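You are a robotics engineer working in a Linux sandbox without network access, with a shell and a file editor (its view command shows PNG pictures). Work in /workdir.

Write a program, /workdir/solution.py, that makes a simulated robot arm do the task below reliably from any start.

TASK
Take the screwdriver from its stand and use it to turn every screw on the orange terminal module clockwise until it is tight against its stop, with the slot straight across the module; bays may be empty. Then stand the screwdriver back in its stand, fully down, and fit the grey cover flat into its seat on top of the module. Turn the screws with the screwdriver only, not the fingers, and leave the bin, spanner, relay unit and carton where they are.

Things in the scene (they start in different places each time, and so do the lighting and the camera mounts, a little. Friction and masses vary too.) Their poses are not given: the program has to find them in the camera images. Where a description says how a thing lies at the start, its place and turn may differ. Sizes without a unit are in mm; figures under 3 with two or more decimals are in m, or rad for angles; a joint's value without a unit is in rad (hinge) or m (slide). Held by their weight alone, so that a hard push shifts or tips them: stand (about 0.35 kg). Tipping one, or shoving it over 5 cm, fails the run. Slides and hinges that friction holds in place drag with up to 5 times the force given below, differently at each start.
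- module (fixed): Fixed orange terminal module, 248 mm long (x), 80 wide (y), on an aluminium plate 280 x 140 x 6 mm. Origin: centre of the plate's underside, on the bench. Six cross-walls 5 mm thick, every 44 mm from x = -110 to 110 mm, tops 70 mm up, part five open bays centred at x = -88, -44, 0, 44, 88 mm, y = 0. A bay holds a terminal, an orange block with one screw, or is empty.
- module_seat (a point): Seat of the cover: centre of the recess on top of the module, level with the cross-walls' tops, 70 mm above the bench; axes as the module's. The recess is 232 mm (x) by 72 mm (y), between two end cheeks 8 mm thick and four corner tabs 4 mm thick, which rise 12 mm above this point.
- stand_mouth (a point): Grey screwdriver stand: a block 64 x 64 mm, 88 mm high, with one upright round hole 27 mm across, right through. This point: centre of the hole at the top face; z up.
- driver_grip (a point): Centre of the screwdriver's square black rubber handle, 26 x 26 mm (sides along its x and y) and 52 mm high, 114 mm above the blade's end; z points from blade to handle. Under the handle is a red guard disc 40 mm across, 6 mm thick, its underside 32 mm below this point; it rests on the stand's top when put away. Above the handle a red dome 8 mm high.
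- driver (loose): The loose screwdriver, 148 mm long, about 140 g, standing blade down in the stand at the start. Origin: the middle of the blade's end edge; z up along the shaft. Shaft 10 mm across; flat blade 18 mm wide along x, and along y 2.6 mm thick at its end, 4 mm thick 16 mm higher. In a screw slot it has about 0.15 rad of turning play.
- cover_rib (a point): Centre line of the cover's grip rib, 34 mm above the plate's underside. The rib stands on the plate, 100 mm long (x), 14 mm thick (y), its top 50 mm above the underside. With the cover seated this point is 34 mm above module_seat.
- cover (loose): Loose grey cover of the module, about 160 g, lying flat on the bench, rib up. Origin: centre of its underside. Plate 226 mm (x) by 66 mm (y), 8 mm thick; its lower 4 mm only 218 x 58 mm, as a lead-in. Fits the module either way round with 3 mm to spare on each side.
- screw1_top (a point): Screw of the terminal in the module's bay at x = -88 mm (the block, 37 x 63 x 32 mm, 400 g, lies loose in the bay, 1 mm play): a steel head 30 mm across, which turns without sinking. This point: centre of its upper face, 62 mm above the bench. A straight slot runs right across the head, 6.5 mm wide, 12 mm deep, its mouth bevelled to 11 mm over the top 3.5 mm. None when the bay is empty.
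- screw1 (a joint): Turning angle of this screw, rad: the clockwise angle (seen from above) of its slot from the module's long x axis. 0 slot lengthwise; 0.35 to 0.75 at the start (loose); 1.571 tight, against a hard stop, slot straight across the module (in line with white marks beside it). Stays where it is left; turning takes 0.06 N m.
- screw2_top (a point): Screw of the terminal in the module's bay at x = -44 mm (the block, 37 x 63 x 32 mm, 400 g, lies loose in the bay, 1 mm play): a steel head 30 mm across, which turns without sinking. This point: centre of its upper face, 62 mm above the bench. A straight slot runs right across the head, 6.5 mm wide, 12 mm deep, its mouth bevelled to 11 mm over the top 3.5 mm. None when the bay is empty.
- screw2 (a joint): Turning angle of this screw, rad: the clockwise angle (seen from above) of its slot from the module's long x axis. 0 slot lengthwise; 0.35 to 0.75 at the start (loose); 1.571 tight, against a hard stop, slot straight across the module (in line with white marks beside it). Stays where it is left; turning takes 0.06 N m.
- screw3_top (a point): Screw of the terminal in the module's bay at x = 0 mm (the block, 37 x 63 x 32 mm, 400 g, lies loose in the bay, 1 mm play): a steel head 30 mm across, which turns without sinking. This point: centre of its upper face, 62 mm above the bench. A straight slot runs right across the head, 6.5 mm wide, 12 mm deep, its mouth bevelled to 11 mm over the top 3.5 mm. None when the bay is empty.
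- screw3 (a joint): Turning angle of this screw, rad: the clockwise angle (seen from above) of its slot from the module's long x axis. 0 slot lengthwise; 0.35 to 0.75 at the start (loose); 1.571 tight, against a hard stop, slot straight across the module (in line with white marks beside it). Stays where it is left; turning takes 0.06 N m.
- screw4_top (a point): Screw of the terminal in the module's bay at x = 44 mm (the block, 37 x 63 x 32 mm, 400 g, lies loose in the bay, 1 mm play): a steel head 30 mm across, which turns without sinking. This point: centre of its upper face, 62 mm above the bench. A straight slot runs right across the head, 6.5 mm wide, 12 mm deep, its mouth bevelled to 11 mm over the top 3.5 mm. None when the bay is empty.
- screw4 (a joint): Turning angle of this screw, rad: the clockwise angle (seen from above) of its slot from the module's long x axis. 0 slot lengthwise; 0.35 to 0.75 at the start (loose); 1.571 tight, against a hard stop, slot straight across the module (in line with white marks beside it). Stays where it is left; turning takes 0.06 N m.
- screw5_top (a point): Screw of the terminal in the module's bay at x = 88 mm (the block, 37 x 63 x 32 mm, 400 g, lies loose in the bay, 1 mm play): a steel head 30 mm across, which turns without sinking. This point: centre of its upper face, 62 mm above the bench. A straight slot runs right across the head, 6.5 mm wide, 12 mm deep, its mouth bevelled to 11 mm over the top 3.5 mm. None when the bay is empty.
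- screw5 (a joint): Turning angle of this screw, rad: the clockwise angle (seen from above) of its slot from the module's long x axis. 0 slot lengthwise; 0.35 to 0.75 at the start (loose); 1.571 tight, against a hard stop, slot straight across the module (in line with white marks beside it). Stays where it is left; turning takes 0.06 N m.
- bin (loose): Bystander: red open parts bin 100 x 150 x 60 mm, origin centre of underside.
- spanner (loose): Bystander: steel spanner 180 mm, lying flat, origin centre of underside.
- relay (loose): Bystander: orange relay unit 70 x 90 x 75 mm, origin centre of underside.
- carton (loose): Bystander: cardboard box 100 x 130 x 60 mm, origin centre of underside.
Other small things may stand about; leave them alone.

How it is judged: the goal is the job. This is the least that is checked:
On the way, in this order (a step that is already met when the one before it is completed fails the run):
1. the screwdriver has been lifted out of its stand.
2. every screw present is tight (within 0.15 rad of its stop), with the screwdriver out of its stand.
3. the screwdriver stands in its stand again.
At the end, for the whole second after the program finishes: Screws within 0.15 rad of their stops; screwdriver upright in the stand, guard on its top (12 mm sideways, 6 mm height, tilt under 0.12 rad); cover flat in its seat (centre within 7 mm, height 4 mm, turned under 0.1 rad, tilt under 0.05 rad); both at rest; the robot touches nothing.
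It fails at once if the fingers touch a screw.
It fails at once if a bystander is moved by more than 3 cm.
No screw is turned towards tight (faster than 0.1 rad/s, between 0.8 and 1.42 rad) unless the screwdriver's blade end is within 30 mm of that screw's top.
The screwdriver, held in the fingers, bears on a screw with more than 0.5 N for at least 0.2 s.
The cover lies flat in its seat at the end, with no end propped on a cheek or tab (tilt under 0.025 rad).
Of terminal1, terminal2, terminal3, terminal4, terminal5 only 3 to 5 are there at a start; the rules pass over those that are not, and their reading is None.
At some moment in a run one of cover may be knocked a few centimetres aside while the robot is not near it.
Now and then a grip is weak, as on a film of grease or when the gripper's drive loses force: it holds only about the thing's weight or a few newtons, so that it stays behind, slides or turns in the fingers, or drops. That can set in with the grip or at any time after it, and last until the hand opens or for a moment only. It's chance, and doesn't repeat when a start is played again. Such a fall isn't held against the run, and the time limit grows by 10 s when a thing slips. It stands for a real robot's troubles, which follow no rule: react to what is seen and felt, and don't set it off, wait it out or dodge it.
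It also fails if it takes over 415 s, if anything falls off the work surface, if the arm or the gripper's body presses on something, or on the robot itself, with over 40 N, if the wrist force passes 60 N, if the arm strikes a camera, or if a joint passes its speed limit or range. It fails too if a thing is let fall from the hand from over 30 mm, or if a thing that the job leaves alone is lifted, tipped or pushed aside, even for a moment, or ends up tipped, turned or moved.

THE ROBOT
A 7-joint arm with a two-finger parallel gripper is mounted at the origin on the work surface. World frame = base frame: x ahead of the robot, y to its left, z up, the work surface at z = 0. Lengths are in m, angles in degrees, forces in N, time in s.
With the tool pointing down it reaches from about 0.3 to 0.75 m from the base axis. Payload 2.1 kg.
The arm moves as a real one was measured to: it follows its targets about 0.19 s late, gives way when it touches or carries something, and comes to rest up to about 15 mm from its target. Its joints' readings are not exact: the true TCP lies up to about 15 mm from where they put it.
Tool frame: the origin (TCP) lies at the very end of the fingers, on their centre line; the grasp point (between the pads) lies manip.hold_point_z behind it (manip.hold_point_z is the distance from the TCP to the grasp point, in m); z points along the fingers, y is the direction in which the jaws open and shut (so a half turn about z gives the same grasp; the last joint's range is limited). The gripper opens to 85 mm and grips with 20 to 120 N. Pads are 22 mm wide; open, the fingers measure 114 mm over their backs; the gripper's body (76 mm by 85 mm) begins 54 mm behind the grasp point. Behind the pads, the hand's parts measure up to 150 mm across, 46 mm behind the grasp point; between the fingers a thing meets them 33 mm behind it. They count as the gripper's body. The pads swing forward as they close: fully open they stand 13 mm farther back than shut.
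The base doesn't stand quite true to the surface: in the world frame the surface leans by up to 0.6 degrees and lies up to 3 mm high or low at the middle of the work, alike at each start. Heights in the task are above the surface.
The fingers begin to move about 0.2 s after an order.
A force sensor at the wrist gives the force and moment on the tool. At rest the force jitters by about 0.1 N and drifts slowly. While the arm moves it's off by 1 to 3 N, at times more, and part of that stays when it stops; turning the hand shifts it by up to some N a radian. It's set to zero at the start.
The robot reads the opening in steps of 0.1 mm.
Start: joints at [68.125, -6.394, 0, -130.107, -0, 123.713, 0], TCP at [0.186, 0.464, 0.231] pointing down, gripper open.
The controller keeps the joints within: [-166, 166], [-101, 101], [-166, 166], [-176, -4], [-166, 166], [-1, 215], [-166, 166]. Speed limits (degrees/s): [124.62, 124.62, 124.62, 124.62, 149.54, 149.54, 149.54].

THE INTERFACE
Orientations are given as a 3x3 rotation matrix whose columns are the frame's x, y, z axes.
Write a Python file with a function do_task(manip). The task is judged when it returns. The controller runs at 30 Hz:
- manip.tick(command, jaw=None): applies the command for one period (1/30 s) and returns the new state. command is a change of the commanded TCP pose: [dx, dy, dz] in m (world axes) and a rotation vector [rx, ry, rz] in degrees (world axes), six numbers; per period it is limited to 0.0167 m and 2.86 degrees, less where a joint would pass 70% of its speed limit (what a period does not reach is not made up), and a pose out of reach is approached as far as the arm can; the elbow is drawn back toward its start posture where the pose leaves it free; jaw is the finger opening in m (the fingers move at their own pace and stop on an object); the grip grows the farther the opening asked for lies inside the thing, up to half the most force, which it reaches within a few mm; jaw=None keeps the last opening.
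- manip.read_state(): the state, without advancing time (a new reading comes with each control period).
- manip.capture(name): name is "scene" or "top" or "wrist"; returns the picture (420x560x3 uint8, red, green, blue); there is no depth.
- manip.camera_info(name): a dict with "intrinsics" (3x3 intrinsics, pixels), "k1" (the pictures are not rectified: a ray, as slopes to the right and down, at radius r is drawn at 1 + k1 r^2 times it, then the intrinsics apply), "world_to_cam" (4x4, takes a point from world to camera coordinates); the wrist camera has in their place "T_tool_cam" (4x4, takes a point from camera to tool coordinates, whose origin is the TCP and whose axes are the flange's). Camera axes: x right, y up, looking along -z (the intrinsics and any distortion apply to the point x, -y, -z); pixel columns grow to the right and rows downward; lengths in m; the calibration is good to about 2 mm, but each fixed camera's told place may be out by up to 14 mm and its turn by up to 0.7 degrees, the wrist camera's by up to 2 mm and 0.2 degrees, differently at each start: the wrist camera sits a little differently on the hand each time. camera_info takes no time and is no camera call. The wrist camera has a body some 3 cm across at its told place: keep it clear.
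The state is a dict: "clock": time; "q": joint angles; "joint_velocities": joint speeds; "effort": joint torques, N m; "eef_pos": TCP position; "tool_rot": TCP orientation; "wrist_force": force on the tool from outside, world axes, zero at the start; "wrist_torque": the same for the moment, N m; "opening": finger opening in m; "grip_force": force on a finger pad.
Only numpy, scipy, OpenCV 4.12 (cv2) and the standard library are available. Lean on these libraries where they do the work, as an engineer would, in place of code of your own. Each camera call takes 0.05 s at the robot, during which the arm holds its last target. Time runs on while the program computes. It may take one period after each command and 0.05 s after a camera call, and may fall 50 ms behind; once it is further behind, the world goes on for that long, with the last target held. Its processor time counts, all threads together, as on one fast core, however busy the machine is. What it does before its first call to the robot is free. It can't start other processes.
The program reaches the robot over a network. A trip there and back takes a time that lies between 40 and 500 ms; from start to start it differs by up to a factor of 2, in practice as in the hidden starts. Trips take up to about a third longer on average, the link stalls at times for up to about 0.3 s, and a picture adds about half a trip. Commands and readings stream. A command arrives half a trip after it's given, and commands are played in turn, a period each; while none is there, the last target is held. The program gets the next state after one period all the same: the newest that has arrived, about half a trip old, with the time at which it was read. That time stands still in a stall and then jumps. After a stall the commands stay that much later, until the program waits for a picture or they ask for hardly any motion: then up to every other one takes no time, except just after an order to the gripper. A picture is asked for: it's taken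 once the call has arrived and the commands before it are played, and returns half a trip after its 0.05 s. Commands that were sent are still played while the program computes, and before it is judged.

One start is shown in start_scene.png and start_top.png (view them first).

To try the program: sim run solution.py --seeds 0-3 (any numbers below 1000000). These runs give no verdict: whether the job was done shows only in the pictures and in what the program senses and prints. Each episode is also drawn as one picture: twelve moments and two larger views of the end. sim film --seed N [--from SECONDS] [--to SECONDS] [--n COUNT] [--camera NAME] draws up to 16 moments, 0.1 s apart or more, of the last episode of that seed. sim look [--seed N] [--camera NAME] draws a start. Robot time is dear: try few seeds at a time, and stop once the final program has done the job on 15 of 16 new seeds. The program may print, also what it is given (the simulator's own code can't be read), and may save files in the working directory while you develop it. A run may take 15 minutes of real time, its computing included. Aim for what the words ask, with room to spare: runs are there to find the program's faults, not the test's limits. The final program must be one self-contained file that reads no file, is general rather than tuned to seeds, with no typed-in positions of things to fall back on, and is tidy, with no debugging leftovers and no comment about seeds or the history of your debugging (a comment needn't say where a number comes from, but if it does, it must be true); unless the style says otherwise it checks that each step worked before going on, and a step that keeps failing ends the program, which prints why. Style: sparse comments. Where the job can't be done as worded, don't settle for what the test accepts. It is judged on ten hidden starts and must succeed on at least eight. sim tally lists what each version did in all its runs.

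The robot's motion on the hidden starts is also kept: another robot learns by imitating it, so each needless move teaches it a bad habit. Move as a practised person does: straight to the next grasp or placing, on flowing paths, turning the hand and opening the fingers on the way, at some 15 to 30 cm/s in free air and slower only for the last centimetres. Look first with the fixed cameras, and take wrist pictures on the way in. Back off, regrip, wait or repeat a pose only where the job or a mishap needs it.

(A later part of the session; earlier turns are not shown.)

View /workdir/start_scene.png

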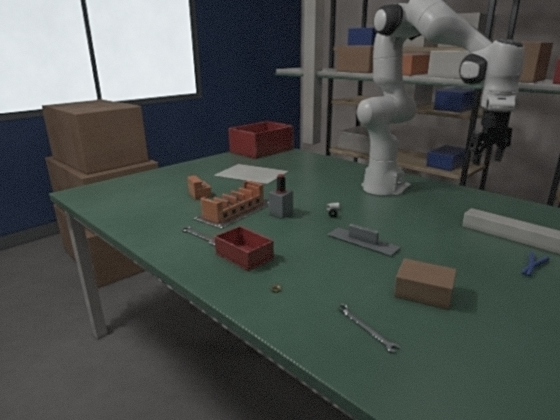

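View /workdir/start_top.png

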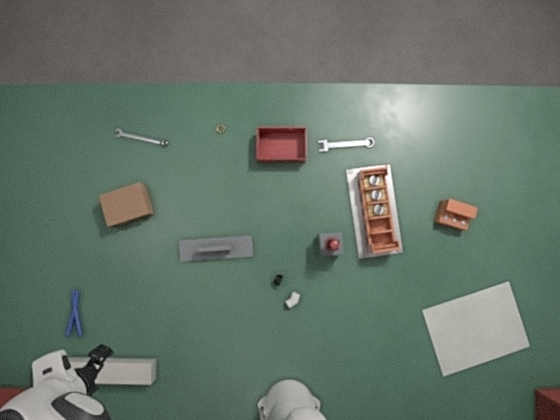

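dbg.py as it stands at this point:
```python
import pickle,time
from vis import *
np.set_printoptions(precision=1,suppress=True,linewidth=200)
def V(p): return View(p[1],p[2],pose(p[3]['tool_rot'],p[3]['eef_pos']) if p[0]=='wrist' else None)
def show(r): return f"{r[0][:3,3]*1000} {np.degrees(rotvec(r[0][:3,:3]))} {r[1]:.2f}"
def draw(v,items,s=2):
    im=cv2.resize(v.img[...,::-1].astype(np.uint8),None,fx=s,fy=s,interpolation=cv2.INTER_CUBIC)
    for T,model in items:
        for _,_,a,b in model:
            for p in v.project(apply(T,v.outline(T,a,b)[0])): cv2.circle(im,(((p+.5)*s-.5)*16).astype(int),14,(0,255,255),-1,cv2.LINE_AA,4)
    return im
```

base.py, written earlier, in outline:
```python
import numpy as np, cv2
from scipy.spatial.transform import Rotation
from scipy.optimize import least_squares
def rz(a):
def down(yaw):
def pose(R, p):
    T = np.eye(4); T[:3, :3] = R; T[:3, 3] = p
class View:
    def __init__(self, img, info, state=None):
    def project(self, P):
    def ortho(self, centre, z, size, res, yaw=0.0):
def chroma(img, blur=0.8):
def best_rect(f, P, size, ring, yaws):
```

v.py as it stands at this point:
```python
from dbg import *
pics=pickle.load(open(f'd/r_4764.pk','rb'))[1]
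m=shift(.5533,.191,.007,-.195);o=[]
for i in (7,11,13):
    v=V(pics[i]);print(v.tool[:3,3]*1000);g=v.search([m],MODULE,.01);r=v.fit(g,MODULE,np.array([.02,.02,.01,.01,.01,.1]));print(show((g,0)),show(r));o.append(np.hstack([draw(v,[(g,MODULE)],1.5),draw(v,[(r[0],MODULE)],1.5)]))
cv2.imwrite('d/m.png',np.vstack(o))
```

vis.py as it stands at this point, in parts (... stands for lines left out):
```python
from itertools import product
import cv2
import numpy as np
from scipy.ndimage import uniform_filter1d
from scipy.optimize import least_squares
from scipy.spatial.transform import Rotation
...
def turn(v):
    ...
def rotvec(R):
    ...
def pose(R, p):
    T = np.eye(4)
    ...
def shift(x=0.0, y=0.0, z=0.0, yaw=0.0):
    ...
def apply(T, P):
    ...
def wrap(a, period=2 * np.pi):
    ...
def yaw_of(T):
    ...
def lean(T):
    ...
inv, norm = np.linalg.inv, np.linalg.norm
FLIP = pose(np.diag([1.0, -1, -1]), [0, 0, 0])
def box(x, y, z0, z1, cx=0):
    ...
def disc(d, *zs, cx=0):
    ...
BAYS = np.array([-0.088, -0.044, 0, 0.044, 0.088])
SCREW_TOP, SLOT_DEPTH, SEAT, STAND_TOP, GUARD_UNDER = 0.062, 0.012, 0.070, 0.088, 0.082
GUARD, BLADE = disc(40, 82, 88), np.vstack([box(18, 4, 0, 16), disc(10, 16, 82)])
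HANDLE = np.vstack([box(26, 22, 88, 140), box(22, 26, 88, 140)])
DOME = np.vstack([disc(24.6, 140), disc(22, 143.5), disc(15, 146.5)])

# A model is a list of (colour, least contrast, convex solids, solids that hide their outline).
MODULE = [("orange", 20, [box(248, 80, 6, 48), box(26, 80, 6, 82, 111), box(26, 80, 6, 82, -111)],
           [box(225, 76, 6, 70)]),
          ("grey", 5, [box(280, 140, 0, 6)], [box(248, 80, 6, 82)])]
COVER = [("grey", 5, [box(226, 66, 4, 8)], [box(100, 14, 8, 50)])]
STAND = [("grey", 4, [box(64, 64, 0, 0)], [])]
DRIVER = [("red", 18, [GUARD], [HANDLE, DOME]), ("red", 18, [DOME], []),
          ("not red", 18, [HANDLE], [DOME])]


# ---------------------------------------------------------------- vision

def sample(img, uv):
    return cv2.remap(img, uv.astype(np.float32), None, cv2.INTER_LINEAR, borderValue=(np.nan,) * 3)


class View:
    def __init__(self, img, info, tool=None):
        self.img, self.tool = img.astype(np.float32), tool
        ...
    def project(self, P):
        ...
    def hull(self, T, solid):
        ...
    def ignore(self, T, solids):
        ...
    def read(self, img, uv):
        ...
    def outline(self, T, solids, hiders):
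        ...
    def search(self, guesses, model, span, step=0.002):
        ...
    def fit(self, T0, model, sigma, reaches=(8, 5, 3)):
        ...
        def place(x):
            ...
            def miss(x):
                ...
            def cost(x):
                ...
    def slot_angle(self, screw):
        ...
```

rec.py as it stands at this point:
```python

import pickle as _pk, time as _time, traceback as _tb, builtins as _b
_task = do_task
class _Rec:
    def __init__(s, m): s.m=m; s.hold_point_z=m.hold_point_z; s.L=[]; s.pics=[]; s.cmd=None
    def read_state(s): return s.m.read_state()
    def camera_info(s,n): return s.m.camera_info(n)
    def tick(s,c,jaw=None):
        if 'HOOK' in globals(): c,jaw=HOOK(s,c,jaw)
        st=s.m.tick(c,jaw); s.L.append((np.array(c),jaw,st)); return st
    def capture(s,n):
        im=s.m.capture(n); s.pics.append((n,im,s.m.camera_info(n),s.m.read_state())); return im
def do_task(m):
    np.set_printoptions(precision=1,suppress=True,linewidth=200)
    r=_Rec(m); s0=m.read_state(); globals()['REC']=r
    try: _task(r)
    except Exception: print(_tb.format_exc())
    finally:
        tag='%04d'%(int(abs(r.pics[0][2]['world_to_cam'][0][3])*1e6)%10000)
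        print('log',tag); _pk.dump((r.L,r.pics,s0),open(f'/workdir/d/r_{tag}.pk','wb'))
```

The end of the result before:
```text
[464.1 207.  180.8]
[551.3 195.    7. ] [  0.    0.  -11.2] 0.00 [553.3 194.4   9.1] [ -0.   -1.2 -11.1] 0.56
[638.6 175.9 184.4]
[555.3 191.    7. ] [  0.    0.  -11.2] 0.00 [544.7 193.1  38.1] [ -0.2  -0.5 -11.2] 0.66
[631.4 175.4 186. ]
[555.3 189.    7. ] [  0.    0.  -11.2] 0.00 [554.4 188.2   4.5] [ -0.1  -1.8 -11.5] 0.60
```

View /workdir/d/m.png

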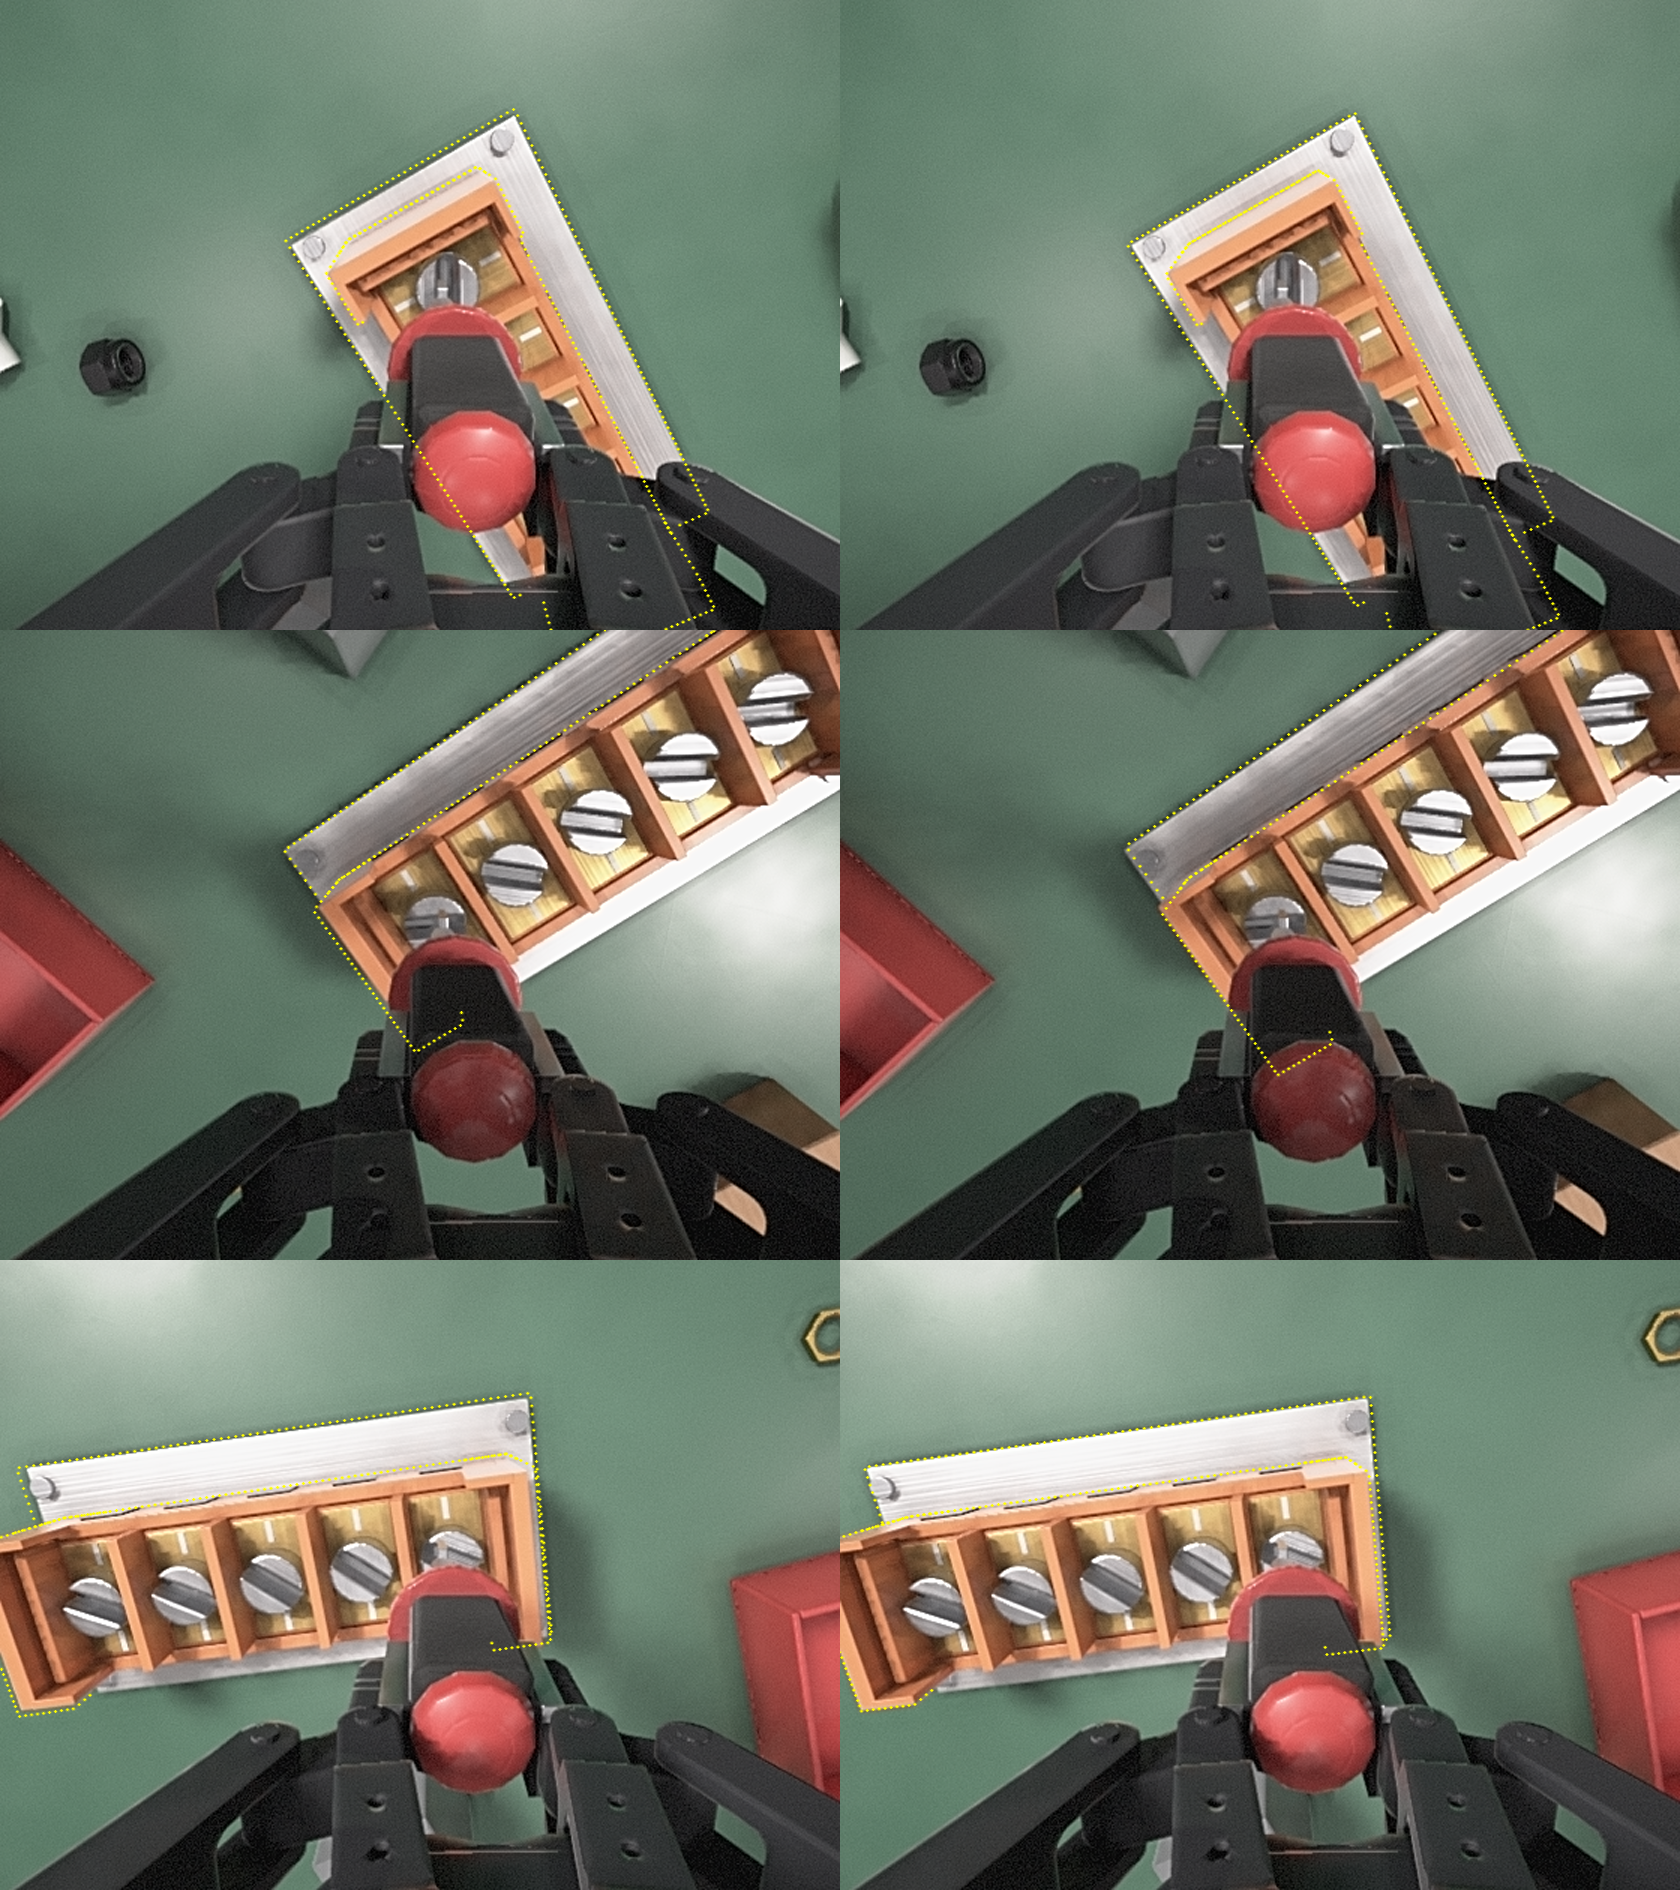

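```bash
cd /workdir; python3 - <<'E'
s=open('vis.py').read()
a=s.index('MODULE = [');b=s.index('COVER = [')
s=s[:a]+'''BODY = [box(248, 80, 6, 48), box(26, 80, 6, 82, 111), box(26, 80, 6, 82, -111)]
WALLS = [box(5, 76, 48, 70, x) for x in range(-110, 111, 44)]
MODULE = [("orange", 20, BODY, WALLS[1:-1]), ("grey", 5, [box(280, 140, 0, 6)], BODY + WALLS[1:-1])]
'''+s[b:]
s=s.replace("\n\n# ---------------------------------------------------------------- vision",'''

def heads(bays):
    return [("grey", 20, [disc(30, 48, 62, cx=1000 * BAYS[i]) for i in bays], [w[1::2] for w in WALLS])]


# ---------------------------------------------------------------- vision''')
open('vis.py','w').write(s)
E
cat > v.py <<'E'
from dbg import *
import base
from scipy.optimize import minimize
o=[];data=[]
for tag in (4764,1509,9811):
    pics=pickle.load(open(f'd/r_{tag}.pk','rb'))[1]
    M,C,S=base.survey(base.View(*pics[0][1:3]));top=V(pics[0])
    m=top.fit(shift(*M[1][:2],0,M[2]),MODULE,np.array([.02,.02,.001,1e-4,1e-4,.1]),(4,3))[0]
    for i in (6,7,8,9,10,11,12,13,14):
        v=V(pics[i]);v.ignore(v.tool@FLIP@shift(z=-.1),[GUARD,HANDLE,DOME,BLADE,box(50,150,100,170)]);mod=MODULE+heads(range(5));t=time.time()
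        r=v.fit(v.search([m],MODULE,.05 if i==6 else .01),mod,np.array([.01,.01,.005,.007,.007,.03]));m=r[0];t=time.time()-t
        print(i,show(r),[round(float(v.slot_angle(m@shift(x,0,.062)) or -1),2) for x in BAYS],round(t,2))
        if i==6: Rm=turn(np.r_[rotvec(m[:3,:3])[:2],0])
        if i in(9,11): o.append(draw(v,[(m,mod)],1.5))
    d=shift(*S[1][:2],.006)
    for i in (1,2,3):
        v=V(pics[i]);d=v.search([d],DRIVER[:2],.05);v.ignore(d,[GUARD,HANDLE,DOME])
        st=v.fit(v.search([pose(Rm,d[:3,3])@shift(z=.082,yaw=a) for a in np.arange(-.8,.8,.1)],STAND,.008),STAND,np.array([.02,.02,.01,1e-4,1e-4,.3]));v.covered[:]=0
        d=v.fit(v.search([st[0]@shift(z=-.082,yaw=a) for a in np.arange(-.8,.8,.1)],DRIVER,.008),DRIVER,np.array([.005,.005,1e-5,1e-4,1e-4,.3]),(5,4,3))[0]
        data.append((v,d))
cv2.imwrite('d/m.png',np.vstack([np.hstack(o[i:i+2]) for i in (0,2,4)]))
pickle.dump(data,open('d/dome.pk','wb'))
o=[]
for v,d in data:
    u=v.project(apply(d,[0,0,.125])).astype(int);im=draw(v,[(d,DRIVER)],4);o.append(im[(u[1]-75)*4:(u[1]+65)*4,(u[0]-70)*4:(u[0]+70)*4])
cv2.imwrite('d/m2.png',np.vstack([np.hstack(o[i:i+3]) for i in (0,3,6)]))
E
python3 v.py
```

View /workdir/d/m.png

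View /workdir/d/m2.png

```text
6 [554.4 189.1   5.9] [ -0.5  -0.6 -11.6] 0.85 [0.48, 0.54, 0.7, -1.0, -1.0] 0.15
7 [553.3 194.4   7.6] [ -0.   -0.8 -11.1] 0.62 [0.48, -1.0, -1.0, -1.0, -1.0] 0.09
8 [553.2 194.    7.7] [  0.1  -0.8 -11.1] 0.62 [0.5, -1.0, -1.0, -1.0, -1.0] 0.09
9 [556.4 191.9   5.9] [ -0.1  -1.3 -11. ] 0.82 [0.48, 0.54, 0.74, -1.0, -1.0] 0.09
10 [553.6 191.2   6. ] [ -0.4  -1.5 -11. ] 0.81 [0.48, 0.54, 0.72, -1.0, -1.0] 0.09
11 [555.6 189.8   4.3] [ -0.6  -1.9 -11.3] 0.42 [0.46, 0.54, 0.7, 0.72, 0.5] 0.09
12 [551.8 189.7   4.3] [ -0.8  -1.9 -11.4] 0.41 [0.46, 0.54, 0.7, 0.72, 0.52] 0.06
13 [552.6 188.6  14.5] [ -0.3  -1.7 -11.4] 0.52 [0.48, -1.0, -1.0, -1.0, -1.0] 0.06
14 [551.1 187.7  14.5] [ -0.1  -1.6 -11.3] 0.53 [0.48, -1.0, -1.0, -1.0, -1.0] 0.07
6 [ 448.4 -253.7    4.6] [-1.4 -0.1 10.2] 0.86 [0.6, 0.72, 0.36, -1.0, -1.0] 0.17
7 [ 446.1 -252.7    2.6] [-1.3 -0.  10.2] 0.57 [-1.0, -1.0, -1.0, -1.0, -1.0] 0.09
8 [ 446.6 -252.5    3. ] [-1.4  0.2 10.3] 0.57 [-1.0, -1.0, -1.0, -1.0, -1.0] 0.09
9 [ 449.  -254.1    3.6] [-1.7 -0.2 10.3] 0.78 [0.6, 0.72, 0.38, -1.0, -1.0] 0.05
10 [ 447.4 -253.5    3.7] [-1.6 -0.4 10.3] 0.79 [0.6, 0.7, 0.36, -1.0, -1.0] 0.09
11 [ 449.6 -254.4    4. ] [-1.8 -0.5 10.4] 0.41 [0.6, 0.72, 0.36, 0.56, 0.56] 0.1
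12 [ 447.8 -253.2    3.9] [-1.8 -0.4 10.2] 0.42 [0.6, 0.72, 0.36, 0.56, 0.56] 0.09
13 [ 448.9 -255.4    4. ] [-1.6 -0.6 10. ] 0.43 [0.6, -1.0, -1.0, 0.54, -1.0] 0.08
14 [ 448. -255.    5.] [-1.5 -0.8 10.1] 0.43 [0.6, -1.0, -1.0, 0.54, -1.0] 0.07
6 [539.1 238.7   4.4] [ -0.1  -0.1 -10. ] 0.85 [0.6, 0.52, -1.0, -1.0, -1.0] 0.15
7 [538.4 243.9   4.1] [ 0.5 -0.3 -9.4] 0.61 [0.6, -1.0, -1.0, -1.0, -1.0] 0.08
8 [538.3 244.1   5.7] [ 0.6 -0.4 -9.4] 0.62 [0.6, -1.0, -1.0, -1.0, -1.0] 0.09
9 [541.3 242.1   5.4] [ 0.3 -1.2 -9.6] 0.86 [0.62, 0.52, 0.56, -1.0, -1.0] 0.1
10 [538.9 241.2   5.7] [-0.  -1.6 -9.6] 0.86 [0.62, 0.52, 0.56, -1.0, -1.0] 0.09
11 [539.9 240.8   2.8] [-0.4 -1.7 -9.8] 0.53 [0.62, 0.52, 0.56, 0.58, 0.7] 0.08
12 [536.4 240.5   2.8] [-0.6 -1.4 -9.7] 0.53 [0.6, 0.52, 0.56, 0.58, 0.7] 0.09
13 [539.3 237.5   2.2] [-0.2 -1.6 -9.9] 0.51 [0.6, -1.0, -1.0, 0.6, 0.7] 0.1
14 [535.9 237.2  12.6] [ 0.1 -1.3 -9.7] 0.54 [0.62, -1.0, -1.0, -1.0, -1.0] 0.09
```

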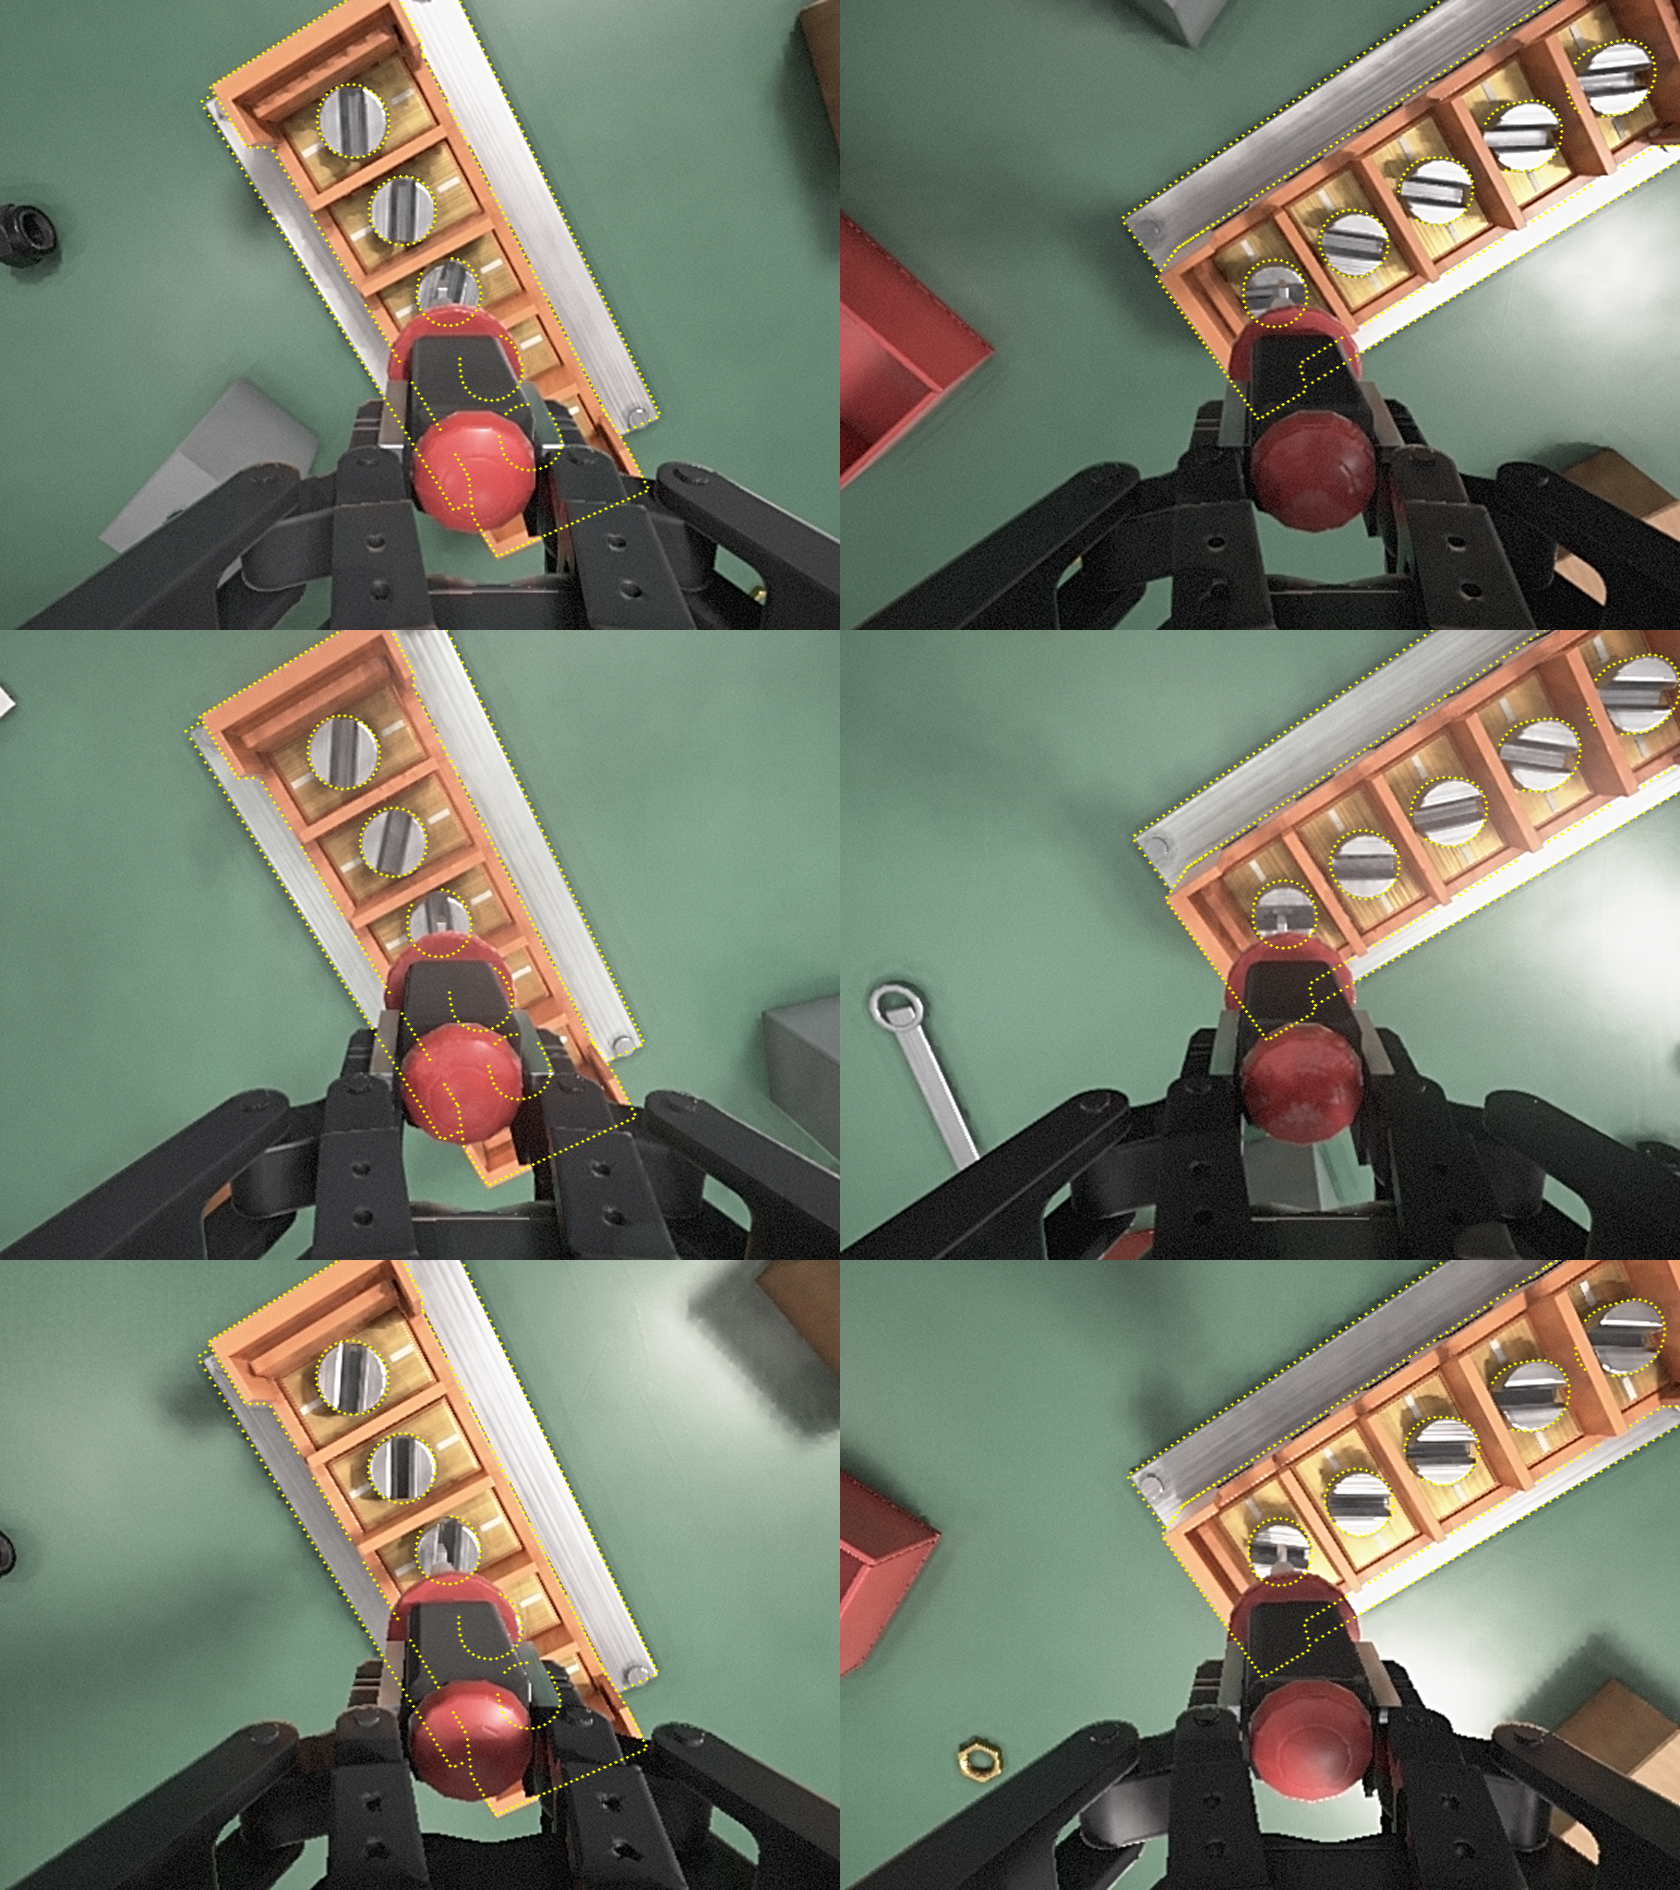

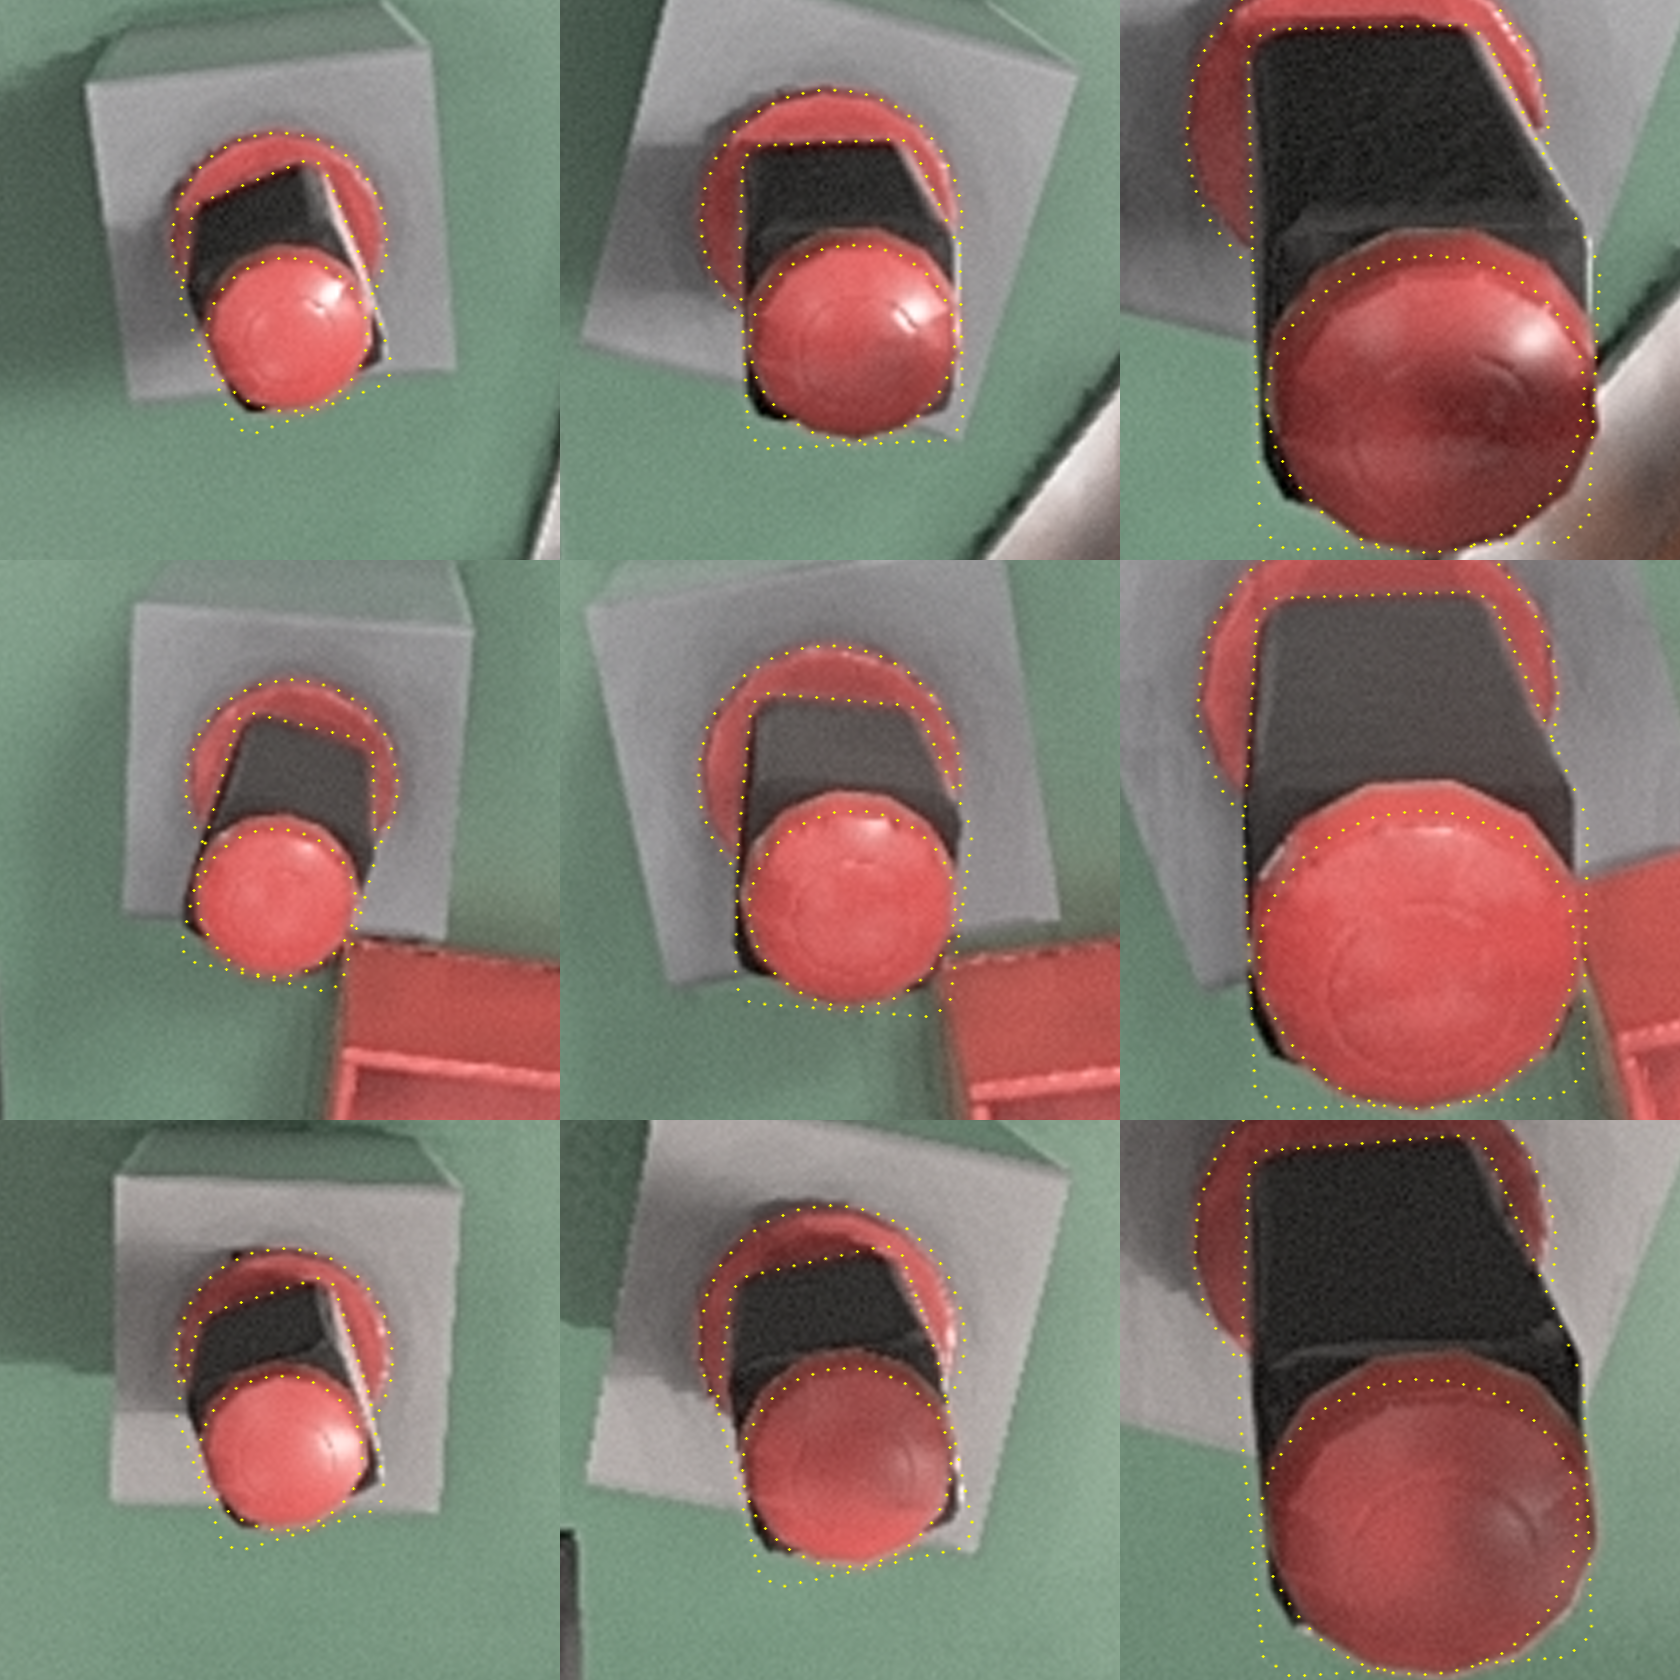

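```bash
cd /workdir; cat > v2.py <<'E'
from dbg import *
data=pickle.load(open('d/dome.pk','rb'))
def model(p):
    G=disc(p[0],82+p[6],88); Hd=np.vstack([box(p[1],p[1]-4,88,136),box(p[1]-4,p[1],88,136)])
    D=np.vstack([disc(p[2],p[3],p[4]),disc(p[2]*.8,p[4]+p[5])])
    return [("red",18,[G],[Hd,D]),("red",18,[D],[]),("not red",18,[Hd],[D])]
def hits(v,T,mod):
    out=[];s=np.arange(-8,8.1,.25)
    for c,l,a,b in mod:
        P,N=v.outline(T,a,b);uv=v.project(apply(T,P));pr=sample(v.colour[c],uv[:,None]+N[:,None]*s[:,None]);d=pr[:,:-12]-pr[:,12:];k=d.argmax(1);ok=(d.max(1)>25)&(k>0)&(k<d.shape[1]-1)
        out.append((uv+N*s[k+6][:,None])[ok])
    return out
p=np.array([39.6,26,25.5,139,142,4,0.])
for it in range(2):
    Hs=[hits(v,T,model(p)) for v,T in data]
    def res(x):
        mod=model(x[:7]);r=[]
        for i,((v,T),h) in enumerate(zip(data,Hs)):
            a=x[7+3*i:10+3*i];T=T@shift(a[0]/1e3,a[1]/1e3,0,a[2]/50)
            for m,pts in zip(mod,h):
                poly=v.hull(T,m[2][0]);r+=[cv2.pointPolygonTest(poly,tuple(w),True) for w in pts]
        return np.r_[r,.3*(x[:7]-p)]
    from scipy.optimize import approx_fprime
    s=least_squares(res,np.r_[p,np.zeros(27)],jac=lambda x:approx_fprime(x,res,.02),loss='cauchy',f_scale=.7,max_nfev=25);p=s.x[:7];print(p.round(2).tolist(),np.median(abs(s.fun)))
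    data=[(v,T@shift(a[0]/1e3,a[1]/1e3,0,a[2]/50)) for (v,T),a in zip(data,s.x[7:].reshape(-1,3))]
rows=[];mod=model(p)
for tag in (4764,1509,9811):
    pics=pickle.load(open(f'd/r_{tag}.pk','rb'))[1];row=[]
    for i in (4,5,6,7,9,11,13,15):
        v=V(pics[i]);r=v.fit(v.tool@FLIP@shift(z=-.1),mod,np.array([.005,.002,.005,.005,.05,.01]),(14,8,4,3))
        print(i,show((FLIP@inv(v.tool)@r[0],r[1])))
        if i in (5,6,13,15): row.append(draw(v,[(r[0],mod+[(0,0,[box(18,3,0,16)],[])])],3)[510:1110,690:1110])
    rows.append(np.hstack(row))
cv2.imwrite('d/m.png',np.vstack(rows))
E
python3 v2.py
```

View /workdir/d/m.png

```text
[39.22, 25.22, 25.34, 137.49, 139.94, 5.48, -0.24] 0.4952527479518465
[39.23, 25.22, 25.37, 137.62, 139.83, 5.61, 0.1] 0.4974268142686835
4 [ -4.    1.  -99.8] [-0.5 -0.1  0.1] 0.54
5 [ -3.9   0.8 -99.5] [-0.6 -0.2  0.1] 0.55
6 [ -3.4   0.9 -99.7] [-0.6 -0.4  0.2] 0.55
7 [ -3.7   0.6 -99.7] [-0.7 -0.3  0.1] 0.59
9 [ -3.8   0.6 -99.7] [-0.7 -0.2  0.1] 0.59
11 [ -3.5   1.  -99.8] [-0.5 -0.3  0.2] 0.51
13 [ -3.5   0.4 -99.3] [-0.7 -0.4  0. ] 0.59
15 [ -3.8   1.1 -99.6] [-0.5 -0.2  0.1] 0.57
4 [ -3.6  -1.3 -99.6] [-0.6 -1.1  0.3] 0.64
5 [ -3.3  -1.2 -99.6] [-0.5 -1.2  0.3] 0.63
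6 [  -0.4   -0.  -102.2] [-0.1 -2.6  0.3] 0.67
7 [  -0.5   -0.2 -102.3] [-0.1 -2.5  0.2] 0.63
9 [  -0.8   -0.1 -102.1] [-0.1 -2.4  0.2] 0.64
11 [  -0.4    0.2 -102.1] [ 0.  -2.6  0.3] 0.60
13 [  -0.6   -0.5 -101.8] [-0.2 -2.6  0.2] 0.65
15 [  -0.7   -0.2 -101.7] [-0.2 -2.6  0.4] 0.69
4 [ -2.2   0.3 -99.5] [-0.6 -0.1  0.4] 0.58
5 [ -1.8   0.3 -97.7] [-0.5 -0.5  0.4] 0.55
6 [ -1.7   0.5 -99.8] [-0.5 -0.2  0.4] 0.56
7 [ -1.8   0.7 -99.6] [-0.4 -0.2  0.3] 0.51
9 [ -1.9   0.6 -99.7] [-0.4 -0.2  0.4] 0.51
11 [ -1.9   0.3 -99.7] [-0.6 -0.1  0.3] 0.52
13 [ -2.2   0.1 -99.3] [-0.6 -0.1  0.3] 0.62
15 [ -1.9   0.4 -99. ] [-0.5 -0.3  0.4] 0.55
```

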